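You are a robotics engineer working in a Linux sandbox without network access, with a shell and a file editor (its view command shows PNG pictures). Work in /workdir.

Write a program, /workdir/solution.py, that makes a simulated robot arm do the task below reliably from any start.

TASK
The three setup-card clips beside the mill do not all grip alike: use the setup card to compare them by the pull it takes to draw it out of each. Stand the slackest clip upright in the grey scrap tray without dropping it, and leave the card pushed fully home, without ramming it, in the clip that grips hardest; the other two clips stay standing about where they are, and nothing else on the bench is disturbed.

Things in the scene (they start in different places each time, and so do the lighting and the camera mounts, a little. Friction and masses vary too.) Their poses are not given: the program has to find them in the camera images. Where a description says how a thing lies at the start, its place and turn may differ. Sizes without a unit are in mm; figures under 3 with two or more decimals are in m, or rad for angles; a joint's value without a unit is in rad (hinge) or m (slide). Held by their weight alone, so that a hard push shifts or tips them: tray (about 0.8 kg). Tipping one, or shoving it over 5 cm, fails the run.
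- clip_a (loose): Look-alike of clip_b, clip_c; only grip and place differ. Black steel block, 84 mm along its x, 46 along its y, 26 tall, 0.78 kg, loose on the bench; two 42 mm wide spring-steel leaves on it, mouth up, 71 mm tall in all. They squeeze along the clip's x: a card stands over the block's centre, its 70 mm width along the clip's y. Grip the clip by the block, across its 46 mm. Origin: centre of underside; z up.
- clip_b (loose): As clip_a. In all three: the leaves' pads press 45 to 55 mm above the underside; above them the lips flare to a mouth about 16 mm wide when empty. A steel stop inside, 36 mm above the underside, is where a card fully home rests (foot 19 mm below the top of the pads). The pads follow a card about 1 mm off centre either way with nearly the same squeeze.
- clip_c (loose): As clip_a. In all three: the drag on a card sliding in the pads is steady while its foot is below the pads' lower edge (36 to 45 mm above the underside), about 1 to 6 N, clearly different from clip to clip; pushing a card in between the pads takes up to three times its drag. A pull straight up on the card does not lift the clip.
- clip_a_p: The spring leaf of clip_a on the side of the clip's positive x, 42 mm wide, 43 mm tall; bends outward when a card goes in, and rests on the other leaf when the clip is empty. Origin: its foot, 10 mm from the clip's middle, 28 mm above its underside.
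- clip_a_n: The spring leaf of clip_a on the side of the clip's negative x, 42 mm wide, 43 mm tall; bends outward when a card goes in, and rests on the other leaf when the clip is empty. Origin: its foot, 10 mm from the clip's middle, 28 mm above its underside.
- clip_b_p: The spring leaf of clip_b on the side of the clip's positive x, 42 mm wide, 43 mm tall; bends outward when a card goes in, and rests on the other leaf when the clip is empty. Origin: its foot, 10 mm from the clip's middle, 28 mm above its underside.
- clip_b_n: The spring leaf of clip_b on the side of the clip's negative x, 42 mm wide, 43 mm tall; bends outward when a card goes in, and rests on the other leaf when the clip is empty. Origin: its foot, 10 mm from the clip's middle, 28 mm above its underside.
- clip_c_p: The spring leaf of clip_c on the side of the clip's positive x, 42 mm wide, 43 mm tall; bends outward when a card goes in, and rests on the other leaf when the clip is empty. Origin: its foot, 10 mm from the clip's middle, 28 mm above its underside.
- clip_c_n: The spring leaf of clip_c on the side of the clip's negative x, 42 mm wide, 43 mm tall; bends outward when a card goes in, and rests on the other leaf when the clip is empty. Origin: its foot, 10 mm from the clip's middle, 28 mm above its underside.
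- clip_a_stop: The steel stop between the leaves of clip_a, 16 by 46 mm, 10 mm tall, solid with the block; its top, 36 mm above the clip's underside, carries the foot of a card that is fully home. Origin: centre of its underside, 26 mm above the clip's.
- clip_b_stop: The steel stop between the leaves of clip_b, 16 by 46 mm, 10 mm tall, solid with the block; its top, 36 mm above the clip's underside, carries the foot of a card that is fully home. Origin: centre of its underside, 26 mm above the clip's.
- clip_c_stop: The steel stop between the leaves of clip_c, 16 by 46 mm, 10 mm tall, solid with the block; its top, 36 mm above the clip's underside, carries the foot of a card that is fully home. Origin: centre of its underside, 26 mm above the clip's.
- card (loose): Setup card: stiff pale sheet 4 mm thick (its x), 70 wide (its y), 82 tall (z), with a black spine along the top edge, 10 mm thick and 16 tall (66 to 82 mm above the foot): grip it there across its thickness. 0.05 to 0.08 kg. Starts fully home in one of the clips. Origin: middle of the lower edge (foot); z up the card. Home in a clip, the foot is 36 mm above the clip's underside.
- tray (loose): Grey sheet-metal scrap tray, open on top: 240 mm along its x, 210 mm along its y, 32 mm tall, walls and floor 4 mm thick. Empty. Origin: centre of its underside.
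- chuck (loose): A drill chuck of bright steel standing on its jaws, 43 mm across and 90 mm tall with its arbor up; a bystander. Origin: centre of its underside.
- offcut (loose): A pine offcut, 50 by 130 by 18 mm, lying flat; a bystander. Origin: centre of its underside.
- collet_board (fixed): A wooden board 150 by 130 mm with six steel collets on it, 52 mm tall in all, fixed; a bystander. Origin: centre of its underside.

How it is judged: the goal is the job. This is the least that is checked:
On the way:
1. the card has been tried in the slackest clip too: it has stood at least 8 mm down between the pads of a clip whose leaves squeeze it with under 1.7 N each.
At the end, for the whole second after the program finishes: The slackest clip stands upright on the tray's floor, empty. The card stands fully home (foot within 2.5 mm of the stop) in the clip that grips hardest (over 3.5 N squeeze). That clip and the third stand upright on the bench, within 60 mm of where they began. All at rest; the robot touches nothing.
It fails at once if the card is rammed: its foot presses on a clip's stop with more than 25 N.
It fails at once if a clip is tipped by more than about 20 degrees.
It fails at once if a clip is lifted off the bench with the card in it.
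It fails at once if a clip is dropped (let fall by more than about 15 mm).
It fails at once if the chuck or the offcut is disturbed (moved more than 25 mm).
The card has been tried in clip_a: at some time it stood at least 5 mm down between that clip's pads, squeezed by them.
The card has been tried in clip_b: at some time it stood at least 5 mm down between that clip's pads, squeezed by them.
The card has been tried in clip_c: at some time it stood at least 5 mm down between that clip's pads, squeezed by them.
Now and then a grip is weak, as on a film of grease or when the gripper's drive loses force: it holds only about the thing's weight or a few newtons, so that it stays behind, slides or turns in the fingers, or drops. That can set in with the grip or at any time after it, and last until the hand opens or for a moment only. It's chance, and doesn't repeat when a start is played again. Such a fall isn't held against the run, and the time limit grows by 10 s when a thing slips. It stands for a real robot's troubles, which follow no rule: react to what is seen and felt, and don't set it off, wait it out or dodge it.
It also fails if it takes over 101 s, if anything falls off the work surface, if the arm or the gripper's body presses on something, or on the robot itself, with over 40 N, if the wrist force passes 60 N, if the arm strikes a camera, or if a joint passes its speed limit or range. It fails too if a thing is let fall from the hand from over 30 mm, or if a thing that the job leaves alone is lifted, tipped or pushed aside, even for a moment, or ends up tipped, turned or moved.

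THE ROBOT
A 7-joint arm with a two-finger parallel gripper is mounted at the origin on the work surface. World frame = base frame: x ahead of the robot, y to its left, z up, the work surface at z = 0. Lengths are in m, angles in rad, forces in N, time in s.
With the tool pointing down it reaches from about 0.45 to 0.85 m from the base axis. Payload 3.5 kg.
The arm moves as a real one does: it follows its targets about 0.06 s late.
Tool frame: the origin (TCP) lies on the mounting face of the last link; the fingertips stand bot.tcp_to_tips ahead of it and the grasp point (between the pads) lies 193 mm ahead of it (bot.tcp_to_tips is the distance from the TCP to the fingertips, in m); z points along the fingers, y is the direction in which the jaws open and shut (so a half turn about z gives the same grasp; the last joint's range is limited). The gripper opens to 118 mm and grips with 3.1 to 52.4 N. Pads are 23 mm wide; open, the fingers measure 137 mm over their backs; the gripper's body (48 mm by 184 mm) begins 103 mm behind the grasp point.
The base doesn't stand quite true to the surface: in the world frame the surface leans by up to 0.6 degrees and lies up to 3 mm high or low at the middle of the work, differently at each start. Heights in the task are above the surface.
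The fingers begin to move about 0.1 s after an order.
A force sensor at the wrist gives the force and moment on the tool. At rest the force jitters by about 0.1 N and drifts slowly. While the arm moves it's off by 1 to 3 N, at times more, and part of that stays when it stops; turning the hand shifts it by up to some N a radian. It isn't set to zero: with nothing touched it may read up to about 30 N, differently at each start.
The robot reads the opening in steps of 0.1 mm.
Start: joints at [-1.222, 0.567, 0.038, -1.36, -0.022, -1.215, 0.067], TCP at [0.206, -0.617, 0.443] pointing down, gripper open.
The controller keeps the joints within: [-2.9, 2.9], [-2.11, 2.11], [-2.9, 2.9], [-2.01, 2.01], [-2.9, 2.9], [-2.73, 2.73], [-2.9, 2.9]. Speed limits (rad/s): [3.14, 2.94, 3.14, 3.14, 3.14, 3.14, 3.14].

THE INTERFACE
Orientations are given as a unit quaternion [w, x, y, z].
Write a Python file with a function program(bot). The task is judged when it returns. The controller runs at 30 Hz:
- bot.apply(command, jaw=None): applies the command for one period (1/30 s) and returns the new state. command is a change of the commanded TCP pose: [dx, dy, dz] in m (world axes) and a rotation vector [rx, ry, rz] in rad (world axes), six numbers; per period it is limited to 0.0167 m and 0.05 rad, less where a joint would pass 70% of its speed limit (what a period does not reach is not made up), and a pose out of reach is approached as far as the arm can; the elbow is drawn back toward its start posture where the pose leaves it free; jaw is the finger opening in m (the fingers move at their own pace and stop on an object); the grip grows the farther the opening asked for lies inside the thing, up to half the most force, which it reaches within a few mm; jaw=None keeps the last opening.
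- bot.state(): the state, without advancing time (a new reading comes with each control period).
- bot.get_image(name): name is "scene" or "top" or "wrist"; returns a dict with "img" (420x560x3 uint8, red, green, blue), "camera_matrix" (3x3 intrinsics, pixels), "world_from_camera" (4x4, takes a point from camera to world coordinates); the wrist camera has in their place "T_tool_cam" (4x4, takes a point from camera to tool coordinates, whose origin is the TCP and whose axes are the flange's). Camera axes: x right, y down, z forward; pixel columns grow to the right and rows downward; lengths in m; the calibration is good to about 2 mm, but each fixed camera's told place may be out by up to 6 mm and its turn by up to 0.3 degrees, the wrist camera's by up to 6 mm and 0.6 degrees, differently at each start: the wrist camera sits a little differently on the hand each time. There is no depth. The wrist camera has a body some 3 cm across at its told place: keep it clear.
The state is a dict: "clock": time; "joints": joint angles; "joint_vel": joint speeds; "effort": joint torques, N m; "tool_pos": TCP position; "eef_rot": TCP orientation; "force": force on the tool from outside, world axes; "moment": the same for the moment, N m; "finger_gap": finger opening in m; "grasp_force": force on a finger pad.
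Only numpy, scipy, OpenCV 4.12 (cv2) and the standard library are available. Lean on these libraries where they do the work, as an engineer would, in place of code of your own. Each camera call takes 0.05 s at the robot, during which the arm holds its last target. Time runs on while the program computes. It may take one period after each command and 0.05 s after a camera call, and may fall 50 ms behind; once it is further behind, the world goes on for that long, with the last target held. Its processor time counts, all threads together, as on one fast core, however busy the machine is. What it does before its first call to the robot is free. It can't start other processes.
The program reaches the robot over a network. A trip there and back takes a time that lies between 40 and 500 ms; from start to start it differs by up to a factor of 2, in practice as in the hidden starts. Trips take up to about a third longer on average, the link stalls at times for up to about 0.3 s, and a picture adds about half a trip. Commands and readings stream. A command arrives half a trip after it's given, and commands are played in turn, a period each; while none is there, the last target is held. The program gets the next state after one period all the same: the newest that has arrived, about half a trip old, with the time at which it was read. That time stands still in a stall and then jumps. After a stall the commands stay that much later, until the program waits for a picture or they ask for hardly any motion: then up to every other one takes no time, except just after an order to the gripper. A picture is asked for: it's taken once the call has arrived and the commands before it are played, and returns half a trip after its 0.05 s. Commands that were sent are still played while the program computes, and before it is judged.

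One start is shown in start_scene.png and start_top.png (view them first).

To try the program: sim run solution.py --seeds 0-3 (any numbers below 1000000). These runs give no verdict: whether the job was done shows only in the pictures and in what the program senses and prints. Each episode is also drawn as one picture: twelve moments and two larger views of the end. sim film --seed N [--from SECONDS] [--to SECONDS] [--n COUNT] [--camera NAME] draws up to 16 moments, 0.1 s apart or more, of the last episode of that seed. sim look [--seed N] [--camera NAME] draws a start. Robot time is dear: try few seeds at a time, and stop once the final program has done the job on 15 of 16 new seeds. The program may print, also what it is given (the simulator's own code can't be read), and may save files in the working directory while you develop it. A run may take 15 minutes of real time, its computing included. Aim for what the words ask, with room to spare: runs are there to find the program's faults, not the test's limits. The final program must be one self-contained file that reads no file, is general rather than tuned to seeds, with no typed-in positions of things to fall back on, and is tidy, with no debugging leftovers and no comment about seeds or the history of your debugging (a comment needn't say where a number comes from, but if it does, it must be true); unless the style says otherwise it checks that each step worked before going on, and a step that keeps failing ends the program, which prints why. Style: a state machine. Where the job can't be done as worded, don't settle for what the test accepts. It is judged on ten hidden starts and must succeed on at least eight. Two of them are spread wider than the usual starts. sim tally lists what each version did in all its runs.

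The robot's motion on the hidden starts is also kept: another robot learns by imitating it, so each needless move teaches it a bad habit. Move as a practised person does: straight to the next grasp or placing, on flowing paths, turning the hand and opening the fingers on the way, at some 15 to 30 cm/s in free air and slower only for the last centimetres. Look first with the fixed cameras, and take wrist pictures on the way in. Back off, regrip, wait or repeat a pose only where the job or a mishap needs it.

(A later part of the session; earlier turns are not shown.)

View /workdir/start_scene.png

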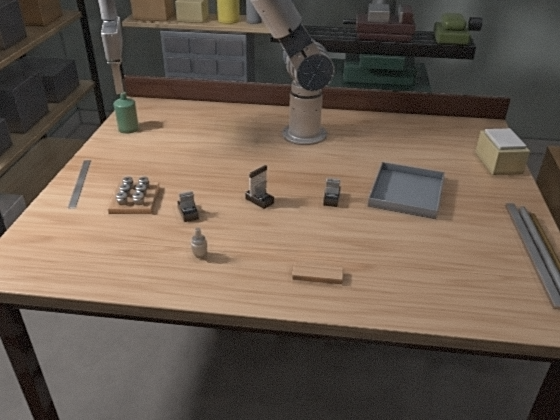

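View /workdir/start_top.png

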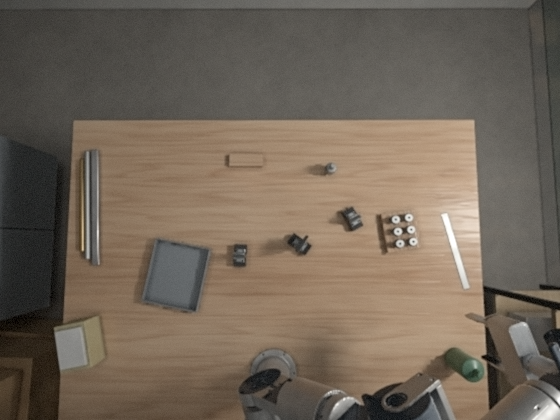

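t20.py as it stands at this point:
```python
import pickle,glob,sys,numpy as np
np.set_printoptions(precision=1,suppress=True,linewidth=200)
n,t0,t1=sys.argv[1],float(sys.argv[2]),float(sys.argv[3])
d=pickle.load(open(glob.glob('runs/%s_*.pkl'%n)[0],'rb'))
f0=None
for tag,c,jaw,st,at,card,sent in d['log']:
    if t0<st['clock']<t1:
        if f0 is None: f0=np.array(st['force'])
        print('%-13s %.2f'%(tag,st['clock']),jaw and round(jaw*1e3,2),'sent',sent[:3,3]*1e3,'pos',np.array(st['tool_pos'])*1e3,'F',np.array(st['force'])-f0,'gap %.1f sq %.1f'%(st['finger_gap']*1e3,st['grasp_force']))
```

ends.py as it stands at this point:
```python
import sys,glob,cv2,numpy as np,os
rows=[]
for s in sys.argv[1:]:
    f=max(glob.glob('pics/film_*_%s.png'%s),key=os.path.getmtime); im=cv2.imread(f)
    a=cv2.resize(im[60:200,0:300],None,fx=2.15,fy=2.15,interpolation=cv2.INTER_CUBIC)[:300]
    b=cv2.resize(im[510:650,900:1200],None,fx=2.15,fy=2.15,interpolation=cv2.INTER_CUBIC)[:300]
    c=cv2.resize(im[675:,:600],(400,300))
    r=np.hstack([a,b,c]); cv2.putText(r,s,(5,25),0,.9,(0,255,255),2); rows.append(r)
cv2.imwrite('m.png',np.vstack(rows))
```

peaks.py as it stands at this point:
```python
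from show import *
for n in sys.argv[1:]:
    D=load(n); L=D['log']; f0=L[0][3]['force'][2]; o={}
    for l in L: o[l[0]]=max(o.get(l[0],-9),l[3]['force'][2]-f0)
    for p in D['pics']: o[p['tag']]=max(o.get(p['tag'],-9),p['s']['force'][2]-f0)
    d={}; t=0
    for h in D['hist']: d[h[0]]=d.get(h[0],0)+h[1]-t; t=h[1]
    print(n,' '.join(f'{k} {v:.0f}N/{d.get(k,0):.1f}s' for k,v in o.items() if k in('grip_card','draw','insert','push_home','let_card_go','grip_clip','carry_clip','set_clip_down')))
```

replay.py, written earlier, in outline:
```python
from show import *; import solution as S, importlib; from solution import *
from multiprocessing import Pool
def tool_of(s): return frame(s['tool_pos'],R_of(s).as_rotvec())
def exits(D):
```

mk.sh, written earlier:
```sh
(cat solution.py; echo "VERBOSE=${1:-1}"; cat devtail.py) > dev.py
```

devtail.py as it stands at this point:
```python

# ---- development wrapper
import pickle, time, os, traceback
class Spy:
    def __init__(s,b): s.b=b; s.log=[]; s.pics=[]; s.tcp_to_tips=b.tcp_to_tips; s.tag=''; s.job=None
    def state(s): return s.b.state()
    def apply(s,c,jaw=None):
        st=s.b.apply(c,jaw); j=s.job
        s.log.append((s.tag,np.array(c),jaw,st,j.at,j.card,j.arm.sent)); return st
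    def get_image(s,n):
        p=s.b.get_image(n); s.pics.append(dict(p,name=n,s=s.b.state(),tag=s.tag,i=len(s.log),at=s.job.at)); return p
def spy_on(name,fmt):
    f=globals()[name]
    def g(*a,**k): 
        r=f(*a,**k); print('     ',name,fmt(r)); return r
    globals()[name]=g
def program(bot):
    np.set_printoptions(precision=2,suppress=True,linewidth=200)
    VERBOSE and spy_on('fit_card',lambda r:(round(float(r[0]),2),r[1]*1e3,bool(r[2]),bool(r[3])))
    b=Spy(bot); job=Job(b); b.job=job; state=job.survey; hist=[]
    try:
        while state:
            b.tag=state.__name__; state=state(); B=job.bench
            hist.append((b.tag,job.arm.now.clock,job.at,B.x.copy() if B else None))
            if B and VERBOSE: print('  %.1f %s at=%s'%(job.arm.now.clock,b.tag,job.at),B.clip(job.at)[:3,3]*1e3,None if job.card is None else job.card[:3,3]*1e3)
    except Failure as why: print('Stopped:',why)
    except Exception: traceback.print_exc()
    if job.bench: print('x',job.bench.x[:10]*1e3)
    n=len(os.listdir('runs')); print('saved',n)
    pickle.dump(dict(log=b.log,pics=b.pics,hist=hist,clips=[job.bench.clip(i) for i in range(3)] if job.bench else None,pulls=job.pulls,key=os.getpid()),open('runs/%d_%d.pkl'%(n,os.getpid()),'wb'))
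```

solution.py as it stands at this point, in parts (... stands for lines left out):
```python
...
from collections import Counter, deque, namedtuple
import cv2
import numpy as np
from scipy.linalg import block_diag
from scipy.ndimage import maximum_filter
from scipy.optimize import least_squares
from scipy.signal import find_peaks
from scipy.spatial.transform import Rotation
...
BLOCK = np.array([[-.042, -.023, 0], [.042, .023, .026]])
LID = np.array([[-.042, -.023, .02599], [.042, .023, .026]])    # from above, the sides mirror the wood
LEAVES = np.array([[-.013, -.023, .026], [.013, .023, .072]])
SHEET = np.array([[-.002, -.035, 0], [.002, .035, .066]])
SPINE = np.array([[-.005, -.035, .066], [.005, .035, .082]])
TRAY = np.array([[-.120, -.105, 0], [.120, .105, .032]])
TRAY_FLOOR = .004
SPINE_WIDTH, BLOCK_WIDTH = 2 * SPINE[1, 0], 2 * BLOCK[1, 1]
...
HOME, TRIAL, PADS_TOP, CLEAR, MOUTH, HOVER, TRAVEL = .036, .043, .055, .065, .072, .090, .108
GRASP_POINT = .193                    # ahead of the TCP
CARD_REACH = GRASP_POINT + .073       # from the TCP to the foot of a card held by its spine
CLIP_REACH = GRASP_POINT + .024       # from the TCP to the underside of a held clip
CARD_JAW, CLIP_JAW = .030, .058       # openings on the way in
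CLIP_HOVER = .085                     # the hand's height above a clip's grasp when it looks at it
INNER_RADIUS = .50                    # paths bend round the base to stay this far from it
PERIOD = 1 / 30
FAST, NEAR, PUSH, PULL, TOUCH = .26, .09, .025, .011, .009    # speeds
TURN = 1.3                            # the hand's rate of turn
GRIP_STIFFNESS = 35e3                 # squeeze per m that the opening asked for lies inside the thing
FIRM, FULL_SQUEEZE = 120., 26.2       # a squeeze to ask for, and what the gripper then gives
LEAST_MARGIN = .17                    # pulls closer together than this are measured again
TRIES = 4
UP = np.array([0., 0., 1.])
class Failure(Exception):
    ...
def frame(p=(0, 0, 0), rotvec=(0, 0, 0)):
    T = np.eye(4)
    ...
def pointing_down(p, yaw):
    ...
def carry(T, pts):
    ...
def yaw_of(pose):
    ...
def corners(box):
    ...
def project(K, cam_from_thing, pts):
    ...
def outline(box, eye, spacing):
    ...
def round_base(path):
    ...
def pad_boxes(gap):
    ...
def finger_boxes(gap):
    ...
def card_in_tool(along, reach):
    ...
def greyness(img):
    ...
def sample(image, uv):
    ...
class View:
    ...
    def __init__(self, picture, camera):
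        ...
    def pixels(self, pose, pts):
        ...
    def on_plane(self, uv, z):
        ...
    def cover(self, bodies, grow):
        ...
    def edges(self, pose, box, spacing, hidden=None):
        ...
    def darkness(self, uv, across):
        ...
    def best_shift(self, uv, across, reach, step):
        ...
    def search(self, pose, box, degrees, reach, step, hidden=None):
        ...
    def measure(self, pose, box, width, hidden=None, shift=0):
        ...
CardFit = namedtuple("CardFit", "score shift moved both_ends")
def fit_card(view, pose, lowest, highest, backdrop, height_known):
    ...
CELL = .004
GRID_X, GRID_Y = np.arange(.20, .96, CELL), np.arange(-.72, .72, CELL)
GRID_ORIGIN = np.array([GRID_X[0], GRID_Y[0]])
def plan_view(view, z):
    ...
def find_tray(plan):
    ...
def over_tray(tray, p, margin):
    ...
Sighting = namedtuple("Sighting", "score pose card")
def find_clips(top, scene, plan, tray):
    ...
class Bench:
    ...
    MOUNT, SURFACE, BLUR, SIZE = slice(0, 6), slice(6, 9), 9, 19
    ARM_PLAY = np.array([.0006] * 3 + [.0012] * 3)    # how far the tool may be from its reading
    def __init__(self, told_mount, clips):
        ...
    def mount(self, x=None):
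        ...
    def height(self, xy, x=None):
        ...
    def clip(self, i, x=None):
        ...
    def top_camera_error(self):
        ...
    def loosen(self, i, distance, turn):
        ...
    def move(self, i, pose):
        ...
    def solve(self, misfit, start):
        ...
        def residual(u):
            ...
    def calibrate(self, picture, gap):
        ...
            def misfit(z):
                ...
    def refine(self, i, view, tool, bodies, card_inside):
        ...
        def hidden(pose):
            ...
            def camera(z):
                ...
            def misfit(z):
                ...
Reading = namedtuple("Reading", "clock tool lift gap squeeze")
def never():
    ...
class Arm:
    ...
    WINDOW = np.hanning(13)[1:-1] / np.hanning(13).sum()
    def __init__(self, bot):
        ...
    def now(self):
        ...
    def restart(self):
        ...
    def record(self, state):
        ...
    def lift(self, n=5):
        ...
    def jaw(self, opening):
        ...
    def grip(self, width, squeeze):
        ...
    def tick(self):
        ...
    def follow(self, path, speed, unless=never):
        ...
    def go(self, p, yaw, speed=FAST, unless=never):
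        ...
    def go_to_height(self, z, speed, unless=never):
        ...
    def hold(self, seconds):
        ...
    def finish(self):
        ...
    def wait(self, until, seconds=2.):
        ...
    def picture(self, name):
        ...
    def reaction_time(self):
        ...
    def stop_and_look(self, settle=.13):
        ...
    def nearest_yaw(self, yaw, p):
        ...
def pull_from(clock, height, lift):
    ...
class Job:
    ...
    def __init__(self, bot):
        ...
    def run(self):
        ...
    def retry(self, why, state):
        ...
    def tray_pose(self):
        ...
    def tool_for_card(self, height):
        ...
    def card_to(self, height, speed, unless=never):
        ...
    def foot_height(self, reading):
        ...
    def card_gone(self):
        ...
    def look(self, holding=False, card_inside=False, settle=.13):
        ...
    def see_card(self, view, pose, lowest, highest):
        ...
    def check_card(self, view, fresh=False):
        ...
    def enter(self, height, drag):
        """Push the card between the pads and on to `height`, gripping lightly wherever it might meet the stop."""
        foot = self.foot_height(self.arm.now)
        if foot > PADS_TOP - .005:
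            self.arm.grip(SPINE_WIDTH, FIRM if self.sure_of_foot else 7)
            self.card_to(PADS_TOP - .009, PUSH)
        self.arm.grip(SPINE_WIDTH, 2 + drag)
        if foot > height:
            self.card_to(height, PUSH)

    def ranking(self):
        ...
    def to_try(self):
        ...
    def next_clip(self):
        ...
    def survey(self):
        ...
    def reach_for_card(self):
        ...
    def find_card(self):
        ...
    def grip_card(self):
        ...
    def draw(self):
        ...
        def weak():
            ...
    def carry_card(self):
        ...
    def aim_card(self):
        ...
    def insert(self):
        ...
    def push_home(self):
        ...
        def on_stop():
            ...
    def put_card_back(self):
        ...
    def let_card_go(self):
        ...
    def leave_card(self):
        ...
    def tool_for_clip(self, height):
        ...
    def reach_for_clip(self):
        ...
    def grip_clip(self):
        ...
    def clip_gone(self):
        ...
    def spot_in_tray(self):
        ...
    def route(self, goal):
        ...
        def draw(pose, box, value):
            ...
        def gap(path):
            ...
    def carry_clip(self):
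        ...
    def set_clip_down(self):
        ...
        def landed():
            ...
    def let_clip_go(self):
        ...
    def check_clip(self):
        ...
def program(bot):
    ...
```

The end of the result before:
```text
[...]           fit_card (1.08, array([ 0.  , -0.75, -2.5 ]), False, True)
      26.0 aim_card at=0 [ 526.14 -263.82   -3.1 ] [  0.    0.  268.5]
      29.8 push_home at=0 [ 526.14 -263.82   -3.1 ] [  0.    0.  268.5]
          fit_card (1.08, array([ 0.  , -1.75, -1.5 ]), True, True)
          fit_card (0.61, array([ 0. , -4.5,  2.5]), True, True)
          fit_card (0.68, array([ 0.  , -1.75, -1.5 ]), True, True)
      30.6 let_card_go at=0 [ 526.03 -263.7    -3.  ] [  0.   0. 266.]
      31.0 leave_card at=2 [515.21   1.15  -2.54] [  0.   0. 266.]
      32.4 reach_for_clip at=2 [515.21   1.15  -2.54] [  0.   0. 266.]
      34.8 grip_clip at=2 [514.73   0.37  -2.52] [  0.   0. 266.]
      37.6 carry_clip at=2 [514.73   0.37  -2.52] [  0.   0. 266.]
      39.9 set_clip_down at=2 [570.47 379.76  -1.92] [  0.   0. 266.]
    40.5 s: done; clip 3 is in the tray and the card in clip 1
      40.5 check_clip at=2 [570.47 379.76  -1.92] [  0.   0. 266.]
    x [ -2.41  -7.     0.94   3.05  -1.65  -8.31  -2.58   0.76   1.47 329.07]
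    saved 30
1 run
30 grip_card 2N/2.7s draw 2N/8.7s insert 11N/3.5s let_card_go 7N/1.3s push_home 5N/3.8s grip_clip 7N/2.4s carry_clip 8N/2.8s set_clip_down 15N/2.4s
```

```bash
cd /workdir && python3 t20.py 30 20.5 22.7 | awk 'NR%2'; python3 t20.py 30 26.2 30.0 | awk 'NR%4==1'
```

```text
insert        20.52 None sent [ 526.  -264.2  340.7] pos [ 526.1 -264.6  347.7] F [0. 0. 0.] gap 9.9 sq 26.2
insert        20.59 None sent [ 526.  -264.   337.8] pos [ 526.  -264.3  343.8] F [ 0.7  0.  -0.1] gap 9.9 sq 26.2
insert        20.66 None sent [ 525.9 -263.9  335.5] pos [ 525.9 -264.1  340.2] F [ 0.4  0.3 -0.4] gap 10.0 sq 7.2
insert        20.73 None sent [ 525.9 -263.9  333.7] pos [ 525.8 -263.9  337.3] F [ 0.3  0.3 -0. ] gap 10.0 sq 7.1
insert        20.79 None sent [ 525.9 -263.9  332.1] pos [ 525.8 -263.9  335.2] F [ 0.5 -0.  -0.3] gap 10.0 sq 7.1
insert        20.86 None sent [ 525.9 -263.9  330.5] pos [ 525.8 -263.9  333.7] F [1.1 0.3 0. ] gap 10.0 sq 7.1
insert        20.93 None sent [ 525.9 -263.9  328.9] pos [ 525.9 -263.9  332.2] F [1.  0.1 0. ] gap 10.0 sq 7.1
insert        20.99 None sent [ 525.9 -263.9  327.2] pos [ 525.9 -263.9  330.7] F [ 0.2  0.  -0.1] gap 10.0 sq 7.1
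insert        21.06 None sent [ 525.9 -263.9  325.6] pos [ 525.9 -263.9  329.1] F [0.4 0.4 0.4] gap 10.0 sq 7.1
insert        21.12 None sent [ 525.9 -263.8  324. ] pos [ 525.9 -263.9  327.4] F [-0.1  0.2 -0.1] gap 10.0 sq 7.1
insert        21.19 None sent [ 525.9 -263.8  322.4] pos [ 525.9 -263.9  325.8] F [0.4 0.1 0.1] gap 10.0 sq 7.2
insert        21.26 None sent [ 525.9 -263.8  320.7] pos [ 526.  -263.9  324.3] F [ 0.2 -0.   3.9] gap 10.0 sq 7.4
insert        21.32 None sent [ 525.9 -263.8  319.1] pos [ 526.  -264.   322.9] F [0.7 0.1 4.4] gap 10.0 sq 7.4
insert        21.38 None sent [ 525.9 -263.8  317.5] pos [ 526.  -264.   321.6] F [0.4 0.2 4.8] gap 10.0 sq 7.4
insert        21.46 None sent [ 525.9 -263.8  315.9] pos [ 526.  -264.1  319.9] F [1.  0.3 5.9] gap 10.0 sq 7.4
insert        21.52 None sent [ 525.9 -263.8  314.2] pos [ 526.  -264.1  318.5] F [ 0.2  0.7 10.9] gap 10.0 sq 7.3
insert        21.59 None sent [ 526.  -263.8  312.6] pos [ 525.9 -263.9  316.3] F [0.1 0.3 1.3] gap 10.0 sq 7.3
insert        21.66 None sent [ 526.  -263.8  311.1] pos [ 525.9 -263.8  314.4] F [0.6 0.3 2. ] gap 10.0 sq 7.4
insert        21.73 None sent [ 526.  -263.8  309.6] pos [ 525.9 -263.8  312.8] F [1.4 0.3 1.9] gap 10.0 sq 7.4
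insert        21.79 None sent [ 526.  -263.8  308.2] pos [ 526.  -263.7  311.2] F [0.8 0.9 2.6] gap 10.0 sq 7.3
insert        21.86 None sent [ 526.  -263.8  307. ] pos [ 526.  -263.7  309.8] F [1.  0.8 2.3] gap 10.0 sq 7.4
insert        21.93 None sent [ 526.  -263.8  306.3] pos [ 526.  -263.7  308.5] F [1.3 0.6 2.3] gap 10.0 sq 7.4
insert        21.98 None sent [ 526.  -263.8  306. ] pos [ 526.  -263.7  307.5] F [1.2 0.5 2.5] gap 10.0 sq 7.4
draw          22.26 None sent [ 526.  -263.8  306. ] pos [ 526.  -263.8  306.5] F [1.5 0.7 2.6] gap 10.0 sq 7.5
draw          22.32 None sent [ 526.  -263.8  306. ] pos [ 526.  -263.8  306.5] F [1.4 0.4 2.7] gap 10.0 sq 7.5
draw          22.39 None sent [ 526.  -263.8  306.1] pos [ 526.  -263.8  306.5] F [1.7 0.5 2.7] gap 10.0 sq 7.4
draw          22.46 None sent [ 526.  -263.8  306.5] pos [ 526.  -263.8  306.4] F [1.1 1.1 2.4] gap 10.0 sq 7.6
draw          22.52 None sent [ 526.  -263.8  307. ] pos [ 526.1 -263.8  306.4] F [1.  0.8 2.3] gap 10.0 sq 7.3
draw          22.59 None sent [ 526.1 -263.8  307.7] pos [ 526.2 -263.8  306.3] F [0.8 1.2 2.2] gap 10.0 sq 7.3
draw          22.66 None sent [ 526.1 -263.8  308.4] pos [ 526.2 -263.9  306.3] F [0.7 1.5 2.2] gap 10.0 sq 7.3
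push_home     26.23 None sent [ 526.  -264.   338.3] pos [ 527.  -264.4  348.3] F [0. 0. 0.] gap 9.9 sq 26.2
push_home     26.35 None sent [ 526.  -264.   334.2] pos [ 526.4 -264.2  339.9] F [-0.1 -0.   0. ] gap 10.0 sq 7.0
push_home     26.49 None sent [ 526.  -263.9  330.9] pos [ 526.2 -264.2  334.8] F [-0.2  0.  -0. ] gap 10.0 sq 7.0
push_home     26.62 None sent [ 526.  -263.9  327.7] pos [ 526.1 -264.1  331.6] F [ 0.2 -0.1 -0. ] gap 10.0 sq 7.0
push_home     26.75 None sent [ 526.  -263.9  324.4] pos [ 526.  -264.1  328.4] F [0.4 0.3 0.2] gap 10.0 sq 7.0
push_home     26.89 None sent [ 526.  -263.9  321.2] pos [ 526.  -264.1  324.9] F [0.2 0.3 1.1] gap 10.0 sq 7.1
push_home     27.02 None sent [ 526.  -263.9  317.9] pos [ 526.1 -264.2  322. ] F [-0.4 -0.3  4.6] gap 10.0 sq 7.0
push_home     27.16 None sent [ 526.  -263.9  314.7] pos [ 526.1 -264.2  318.7] F [-0.4 -0.1  5.2] gap 10.0 sq 7.0
push_home     27.29 None sent [ 526.1 -263.9  311.4] pos [ 526. -264.  315.] F [0.2 0.1 1.8] gap 10.0 sq 7.0
push_home     27.43 None sent [ 526.1 -263.9  308.3] pos [ 526.  -264.   311.7] F [-0.1  0.2  2.4] gap 10.0 sq 4.0
push_home     27.56 None sent [ 526.1 -263.9  305.1] pos [ 526.  -264.   308.6] F [0.2 0.5 2.3] gap 10.0 sq 4.0
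push_home     27.69 None sent [ 526.1 -263.9  302.6] pos [ 526.  -264.   305.5] F [0.5 0.5 2.7] gap 10.0 sq 4.0
push_home     27.82 None sent [ 526.1 -263.9  301.8] pos [ 526. -264.  303.] F [0.3 0.1 2.2] gap 10.0 sq 4.1
push_home     27.96 None sent [ 526.1 -263.9  301.6] pos [ 526.  -264.   302.4] F [0.2 0.2 2.6] gap 10.0 sq 4.0
push_home     28.09 None sent [ 526.1 -263.9  301.4] pos [ 526.  -264.   302.4] F [0.1 0.1 2.6] gap 10.0 sq 4.0
push_home     28.22 None sent [ 526.1 -263.9  301.2] pos [ 526.  -264.   302.3] F [0.  0.2 2.7] gap 10.0 sq 4.0
push_home     28.36 None sent [ 526.1 -263.9  301. ] pos [ 525.9 -264.   302.2] F [0.  0.2 3. ] gap 10.0 sq 4.0
push_home     28.48 None sent [ 526.1 -263.9  300.8] pos [ 526.  -264.   301.6] F [ 0.4 -0.   2.8] gap 10.0 sq 4.0
push_home     28.62 None sent [ 526.1 -263.9  300.6] pos [ 526.  -264.   301.4] F [ 0.2 -0.3  2.9] gap 10.0 sq 4.0
push_home     28.76 None sent [ 526.1 -263.9  300.4] pos [ 526.  -264.   301.3] F [-0.1 -0.4  2.9] gap 10.0 sq 4.0
push_home     28.89 None sent [ 526.1 -263.9  300.2] pos [ 526.  -264.   301.1] F [ 0.  -0.3  2.9] gap 10.0 sq 4.0
push_home     29.02 None sent [ 526.1 -263.9  300. ] pos [ 526.  -263.9  300.9] F [-0.2 -0.4  3. ] gap 10.0 sq 3.9
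push_home     29.16 None sent [ 526.1 -263.9  299.8] pos [ 526.  -263.9  300.7] F [-0.4 -0.4  2.9] gap 10.0 sq 3.9
push_home     29.29 None sent [ 526.1 -263.9  299.6] pos [ 526.  -263.9  300.5] F [-0.5 -0.3  2.8] gap 10.0 sq 3.9
push_home     29.43 None sent [ 526.1 -263.9  299.4] pos [ 526.  -263.9  300.3] F [-0.5 -0.5  2.6] gap 10.0 sq 3.9
push_home     29.56 None sent [ 526.1 -263.9  299.2] pos [ 526.  -263.9  300.1] F [-0.4 -0.5  2.6] gap 10.0 sq 3.9
push_home     29.69 None sent [ 526.1 -263.9  299. ] pos [ 526.  -263.9  299.9] F [-0.7 -0.4  3.7] gap 10.0 sq 3.9
push_home     29.82 None sent [ 526.1 -263.9  298.8] pos [ 526.  -263.9  299.8] F [-0.6 -0.4  5.1] gap 10.0 sq 3.9
let_card_go   29.96 None sent [ 526.1 -263.9  298.6] pos [ 526.1 -264.   299.8] F [-0.5 -0.6  6.8] gap 10.0 sq 4.1
```

```bash
cd /workdir && sed -i 's/FIRM if self.sure_of_foot else 7)/FIRM if self.sure_of_foot else 9)/' solution.py && python3 -m pyflakes solution.py; awk 'length>120{print FNR" "length}' solution.py; diff sol_v18.py solution.py; grep -n -i "seed\|debug" solution.py; sim run solution.py --seeds 120-123 | grep -v drawn; python3 ends.py 120 121 122 123
```

View /workdir/m.png

```text
222c222
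< CardFit = namedtuple("CardFit", "score shift moved")
---
> CardFit = namedtuple("CardFit", "score shift moved both_ends")
225c225
< def fit_card(view, pose, lowest, highest):
---
> def fit_card(view, pose, lowest, highest, backdrop, height_known):
227a228,229
>     An end can't be trusted against the dark things of the `backdrop` mask. The other end alone then
>     gives the card's rise or, if the height is known, its shift along the spine.
231a234,235
>     unseen = .45 - .3 * np.abs(rise if height_known else along) / .001
>     both_ends = np.ones(len(shifts), bool)
235,237c239,244
<         score = score + view.darkness(view.pixels(pose, end + shifts[:, None]), outward / np.linalg.norm(outward))
<     unmoved = score[np.abs(shifts).max(1) < .0011].max()
<     return CardFit(score.max(), shifts[score.argmax()], score.max() > unmoved + .15)
---
>         uv = view.pixels(pose, end + shifts[:, None])
>         clear = ~sample(backdrop, uv).any(-1)
>         score += np.where(clear, view.darkness(uv, outward / np.linalg.norm(outward)), unseen)
>         both_ends &= clear
>     best, unmoved = score.argmax(), score[np.abs(shifts).max(1) < .0011].max()
>     return CardFit(score[best], shifts[best], score[best] > unmoved + .15, both_ends[best])
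563a571
>         self.untouched = True           # the card still stands home, as at the start
587a596,598
>     def tray_pose(self):
>         return frame([*self.bench.top_camera_error(), 0]) @ self.tray
> 
612a624,629
>     def see_card(self, view, pose, lowest, highest):
>         others = [(self.bench.clip(i), box) for i in {0, 1, 2} - {self.at} for box in (BLOCK, LEAVES)]
>         backdrop = view.cover([*others, (self.tray_pose(), TRAY)], 8)
>         as_seen = pose @ frame(-UP * (self.card_bias or 0))
>         return fit_card(view, as_seen, lowest, highest, backdrop, height_known=self.untouched)
> 
615,616c632,640
<         view.camera = self.bench.mount()
<         fit = fit_card(view, self.card @ frame(-UP * (self.card_bias or 0)), -.025, .035)
---
>         view.camera = self.arm.now.tool @ self.bench.mount()
>         fit = self.see_card(view, self.arm.now.tool @ self.card, -.025, .035)
>         rise = fit.shift[2]
>         if self.untouched or (self.card_bias is None and self.sure_of_foot and not fresh and abs(rise) < .005):
>             # The card's height is known, so a rise is the camera's error; only both ends together show it.
>             self.card = self.card @ frame(fit.shift - UP * rise)
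>             self.card_bias = -rise if fit.both_ends else None
>             self.sure_of_foot, self.untouched = abs(rise) < .004, False
>             return
623c647
<         """Push the card through the pads' top with a firm grip, and on to `height` with a light one."""
---
>         """Push the card between the pads and on to `height`, gripping lightly wherever it might meet the stop."""
626c650
<             self.arm.grip(SPINE_WIDTH, FIRM)
---
>             self.arm.grip(SPINE_WIDTH, FIRM if self.sure_of_foot else 9)
680c704
<         if fit_card(view, self.bench.clip(self.at) @ frame(UP * HOME), -.005, .005).score < .5:
---
>         if self.see_card(view, self.bench.clip(self.at) @ frame(UP * HOME), -.005, .005).score < .6:
699a724,725
>         if self.untouched:
>             self.card = self.card @ frame(UP * (HOME - self.foot_height(arm.now)))
701,704d726
<         if self.card_bias is None:
<             self.card_bias = HOME - self.foot_height(arm.now)
<             self.card = self.card @ frame(UP * self.card_bias)
<             self.sure_of_foot = abs(self.card_bias) < .004
707c729
<         return self.insert if self.foot_height(arm.now) > TRIAL + .002 else self.draw
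---
>         return self.insert if self.foot_height(arm.now) > TRIAL + .001 else self.draw
767c789
<             self.enter(TRIAL, drag=5)
---
>             self.enter(TRIAL - .002, drag=5)
788c810
<         self.card_to(stop - doubt - .002, .0005 / arm.reaction_time(), on_stop)
---
>         self.card_to(stop - 3 * doubt - .001, .0005 / arm.reaction_time(), on_stop)
797c819
<             self.card_to(PADS_TOP - .007, PUSH)
---
>             self.enter(PADS_TOP - .009, drag=5)
815,816c837,838
<         home = self.bench.clip(self.at) @ frame(UP * (HOME - (self.card_bias or 0)))
<         fit = max((fit_card(view, home @ frame([lean, 0, 0]), -.002, .03) for lean in (0, -.004, .004)),
---
>         home = self.bench.clip(self.at) @ frame(UP * HOME)
>         fit = max((self.see_card(view, home @ frame([lean, 0, 0]), -.002, .03) for lean in (0, -.004, .004)),
868d889
<         tray = frame([*self.bench.top_camera_error(), 0]) @ self.tray
870c891
<         spots = carry(tray, np.array(inside))
---
>         spots = carry(self.tray_pose(), np.array(inside))
seed 120: ran (42.56 s, 0.12 s of it while the program computed)
  peaks (forces smoothed over 0.04 s; joint_speed as a share of its limit): {'wrist_N': 14.02, 'joint_speed': 0.46}
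  printed:
    9.4 s: clip 1 takes a pull of 0.86 N
    16.2 s: clip 3 takes a pull of 1.60 N
    22.8 s: clip 2 takes a pull of 0.39 N
    41.2 s: done; clip 2 is in the tray and the card in clip 3
seed 121: ran (61.95 s, 0.14 s of it while the program computed)
  peaks (forces smoothed over 0.04 s; joint_speed as a share of its limit): {'wrist_N': 17.75, 'joint_speed': 0.42}
  printed:
    9.1 s: clip 1 takes a pull of 0.88 N
    13.7 s: the card slid in the fingers
    20.2 s: clip 2 takes a pull of 0.07 N
    24.2 s: the card slid in the fingers
    26.8 s: the fingers find no card in the clip
    30.5 s: the card slid in the fingers
    36.4 s: clip 3 takes a pull of -0.12 N
    47.5 s: the card didn't go home
    60.6 s: done; clip 3 is in the tray and the card in clip 1
seed 122: ran (39.31 s, 0.14 s of it while the program computed)
  peaks (forces smoothed over 0.04 s; joint_speed as a share of its limit): {'wrist_N': 12.52, 'joint_speed': 0.17}
  printed:
    9.6 s: clip 1 takes a pull of 0.86 N
    16.0 s: clip 2 takes a pull of 0.47 N
    23.7 s: clip 3 takes a pull of 1.67 N
    38.0 s: done; clip 2 is in the tray and the card in clip 3
seed 123: ran (50.33 s, 0.12 s of it while the program computed)
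  peaks (forces smoothed over 0.04 s; joint_speed as a share of its limit): {'wrist_N': 16.79, 'joint_speed': 0.35}
  printed:
    9.4 s: clip 1 takes a pull of 1.13 N
    16.1 s: clip 2 takes a pull of 1.50 N
    19.8 s: the card slid in the fingers
    25.0 s: clip 3 takes a pull of 0.34 N
    31.6 s: clip 2 takes a pull of 1.68 N
    49.0 s: done; clip 3 is in the tray and the card in clip 2
4 run
```

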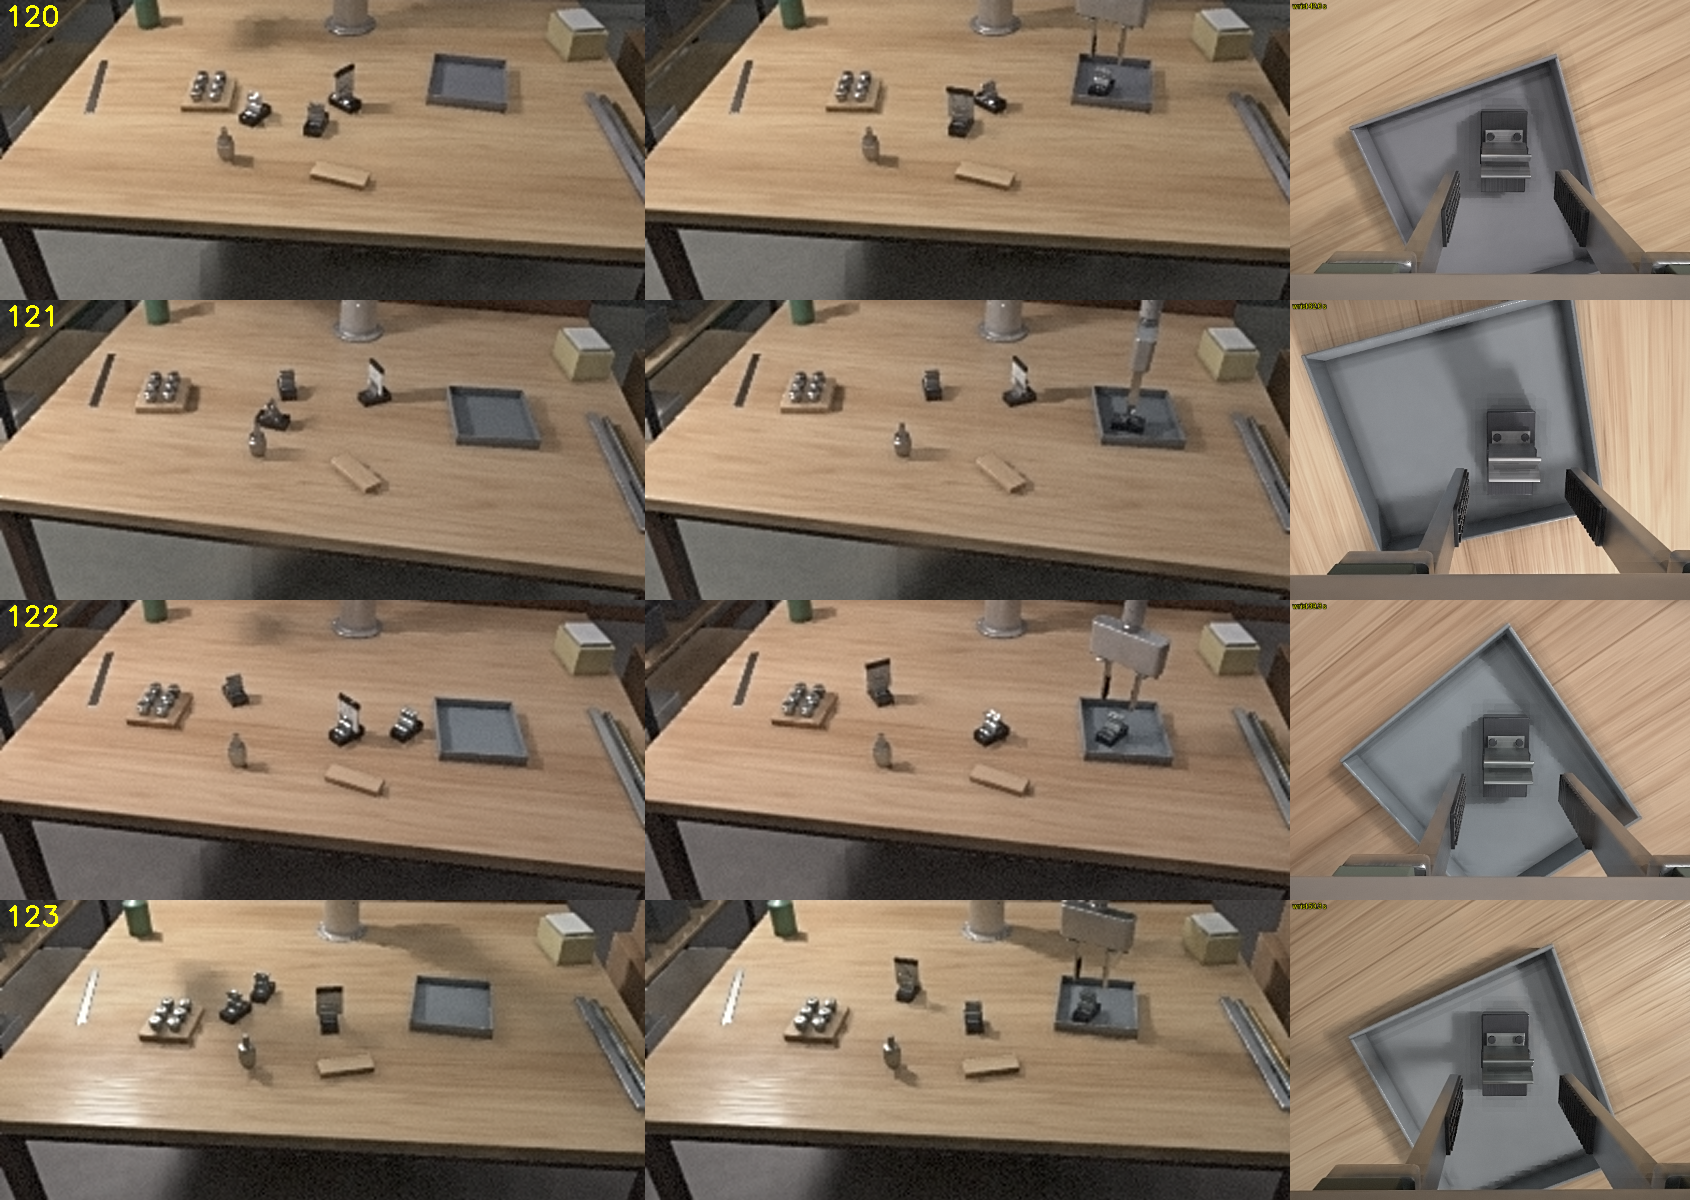

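```bash
cd /workdir && sim film --seed 121 --from 6 --to 21 --n 16 --camera wrist; cp $(ls -t pics/*121* | head -1) a.png; sim film --seed 121 --from 22 --to 37 --n 16 --camera wrist;  cp $(ls -t pics/*121* | head -1) b.png
```

View /workdir/a.png

View /workdir/b.png

```text
picture: /workdir/pics/part_3_121.png
picture: /workdir/pics/part_4_121.png
```

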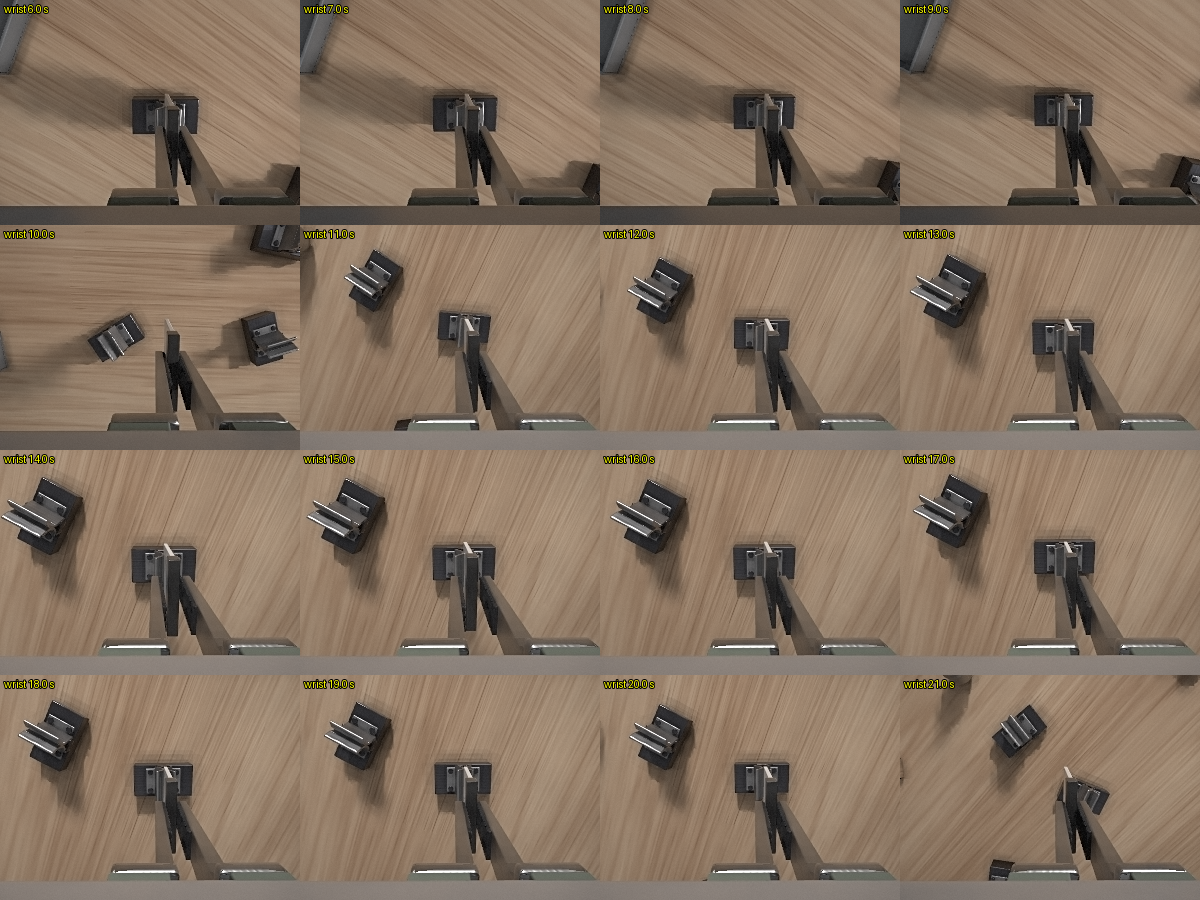

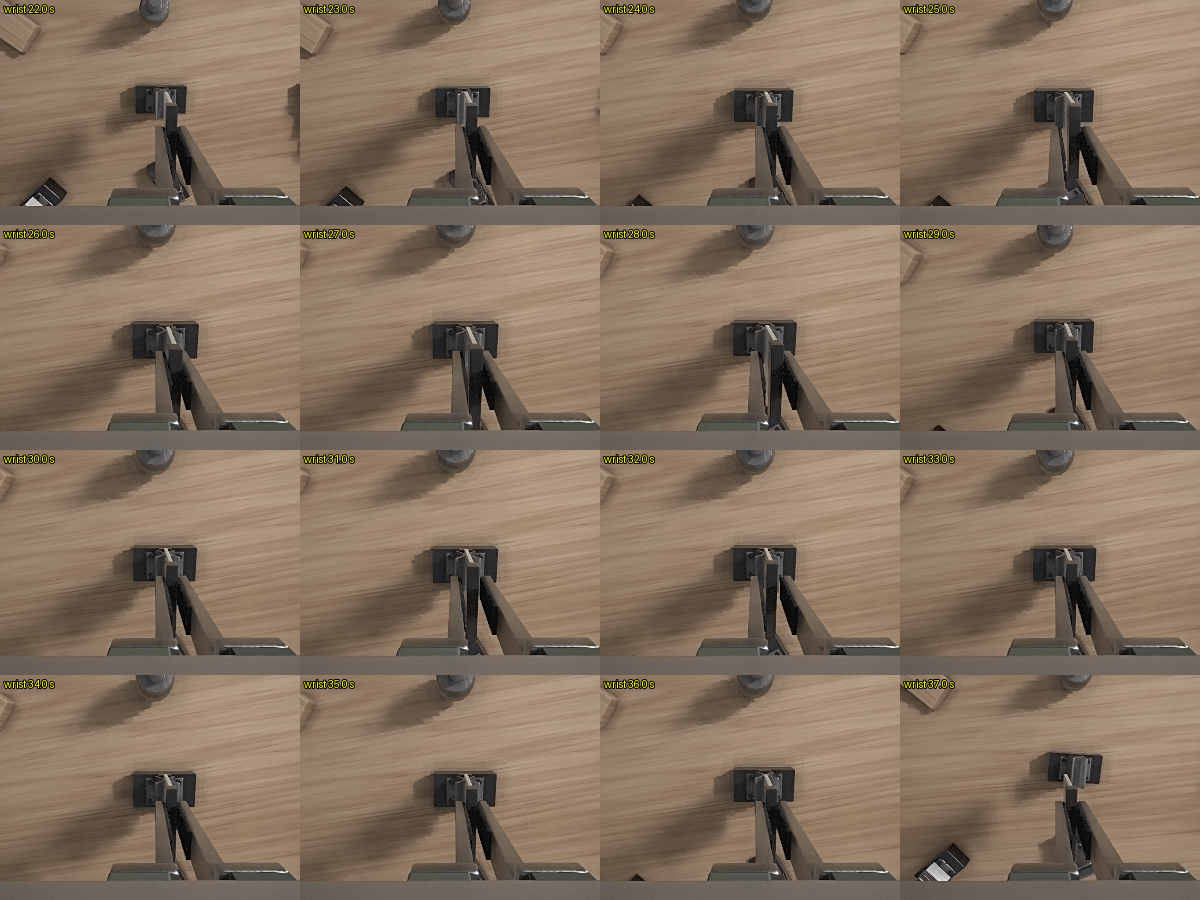

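```bash
cd /workdir && sh mk.sh 1 && sed 's/^            b.tag=state.__name__; state=state()/            if job.arm.now.clock>16: break\n&/' dev.py > devshort.py && sim run devshort.py --seeds 121 | grep -v drawn | cut -c1-140; python3 peaks.py 31
cat > t26.py <<'E'
from replay import *
ims=[]
for n,k in [(31,4),(31,5),(31,6),(28,4),(25,4),(26,4),(27,4),(24,4),(20,8),(20,9),(22,10),(14,4)]:
    D=load(n); p=D['pics'][k]
    h=([h for h in D['hist'] if h[1]>=p['s']['clock']-1e-6]+D['hist'][-1:])[0]; x0=D['hist'][0][3]
    B=Bench(p['T_tool_cam'],[frame([*x0[10+3*j:12+3*j],0]) for j in range(3)]); B.x=h[3]
    v=View(p,B.mount()); im=(255*(p['img'][...,::-1]/255.)**.6).astype(np.uint8); Z=3
    im=cv2.resize(im,None,fx=Z,fy=Z,interpolation=cv2.INTER_CUBIC)
    for b in finger_boxes(p['s']['finger_gap']):
        cv2.polylines(im,[cv2.convexHull(((v.pixels(np.eye(4),corners(b))+.5)*Z).astype(np.int32))],True,(0,255,0))
    card=D['log'][p['i']-1][5]
    for side in(-1,1):
        for x in (-.004,0,.004): cv2.circle(im,tuple(((v.pixels(card,np.array([x,side*.035,.082]))+.5)*Z).astype(int)),2,(0,0,255),-1)
    cv2.line(im,*[tuple(((v.pixels(np.eye(4),np.array([.024,y,.09]))+.5)*Z).astype(int)) for y in(-.02,.02)],(255,255,0))
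    im=im[165*Z:,270*Z:370*Z].copy(); cv2.putText(im,'%d %s %.1f'%(n,p['tag'],B.mount()[1,3]*1e3),(3,15),0,.5,(0,255,255)); ims.append(im)
cv2.imwrite('m.png',np.vstack([np.hstack(ims[k:k+6]) for k in(0,6)]))
E
python3 t26.py
```

View /workdir/m.png

```text
seed 121: ran (17.75 s, 0.18 s of it while the program computed)
  peaks (forces smoothed over 0.04 s; joint_speed as a share of its limit): {'wrist_N': 10.73, 'joint_speed': 0.3}
  printed:
      0.4 survey at=0 [417.42  86.51   0.  ] None
      3.5 reach_for_card at=0 [417.42  86.51   0.  ] [  0.   0. 266.]
          fit_card (1.34, array([ 0.,  4., -0.]), True, True)
      4.2 find_card at=0 [424.31  87.17  -3.15] [  0.   0. 266.]
          fit_card (0.74, array([ 0.  ,  0.25, 29.5 ]), True, True)
      5.9 grip_card at=0 [424.31  87.17  -3.15] [  0.25   0.   266.22]
    9.1 s: clip 1 takes a pull of 0.86 N
      9.1 draw at=0 [424.31  87.17  -3.15] [  0.25   0.   266.22]
      10.9 carry_card at=1 [ 429.12 -163.31   -2.47] [  0.25   0.   266.22]
          fit_card (0.76, array([  0.,  -1., -13.]), False, True)
      11.9 aim_card at=1 [ 428.94 -160.41   -2.81] [  0.25   0.   266.22]
          fit_card (0.84, array([  0. ,   7.5, -11.5]), True, True)
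    13.7 s: the card slid in the fingers
      13.7 insert at=1 [ 429.47 -159.94   -2.73] [  7.75   0.   277.72]
          fit_card (0.46, array([0., 3., 0.]), True, True)
          fit_card (0.24, array([ 0. , -6.5, -1. ]), True, True)
          fit_card (1.23, array([0. , 1. , 7.5]), True, True)
      14.6 let_card_go at=1 [ 430.   -159.75   -2.32] [  0.   0. 266.]
          fit_card (0.97, array([ 0.  , -0.75, -1.  ]), False, True)
      15.8 grip_card at=1 [ 429.98 -159.64   -2.28] [ -0.75   0.   267.  ]
          fit_card (0.97, array([0., 0., 0.]), False, True)
      16.4 insert at=1 [ 429.99 -159.59   -2.22] [ -0.75   0.   267.  ]
    x [ -4.43   1.26   3.01  -3.08  -0.86   0.44  -2.63  -2.84  -3.68 319.72]
    saved 31
1 run
31 grip_card 6N/2.9s draw 0N/3.2s insert 11N/2.4s let_card_go 0N/0.9s
```

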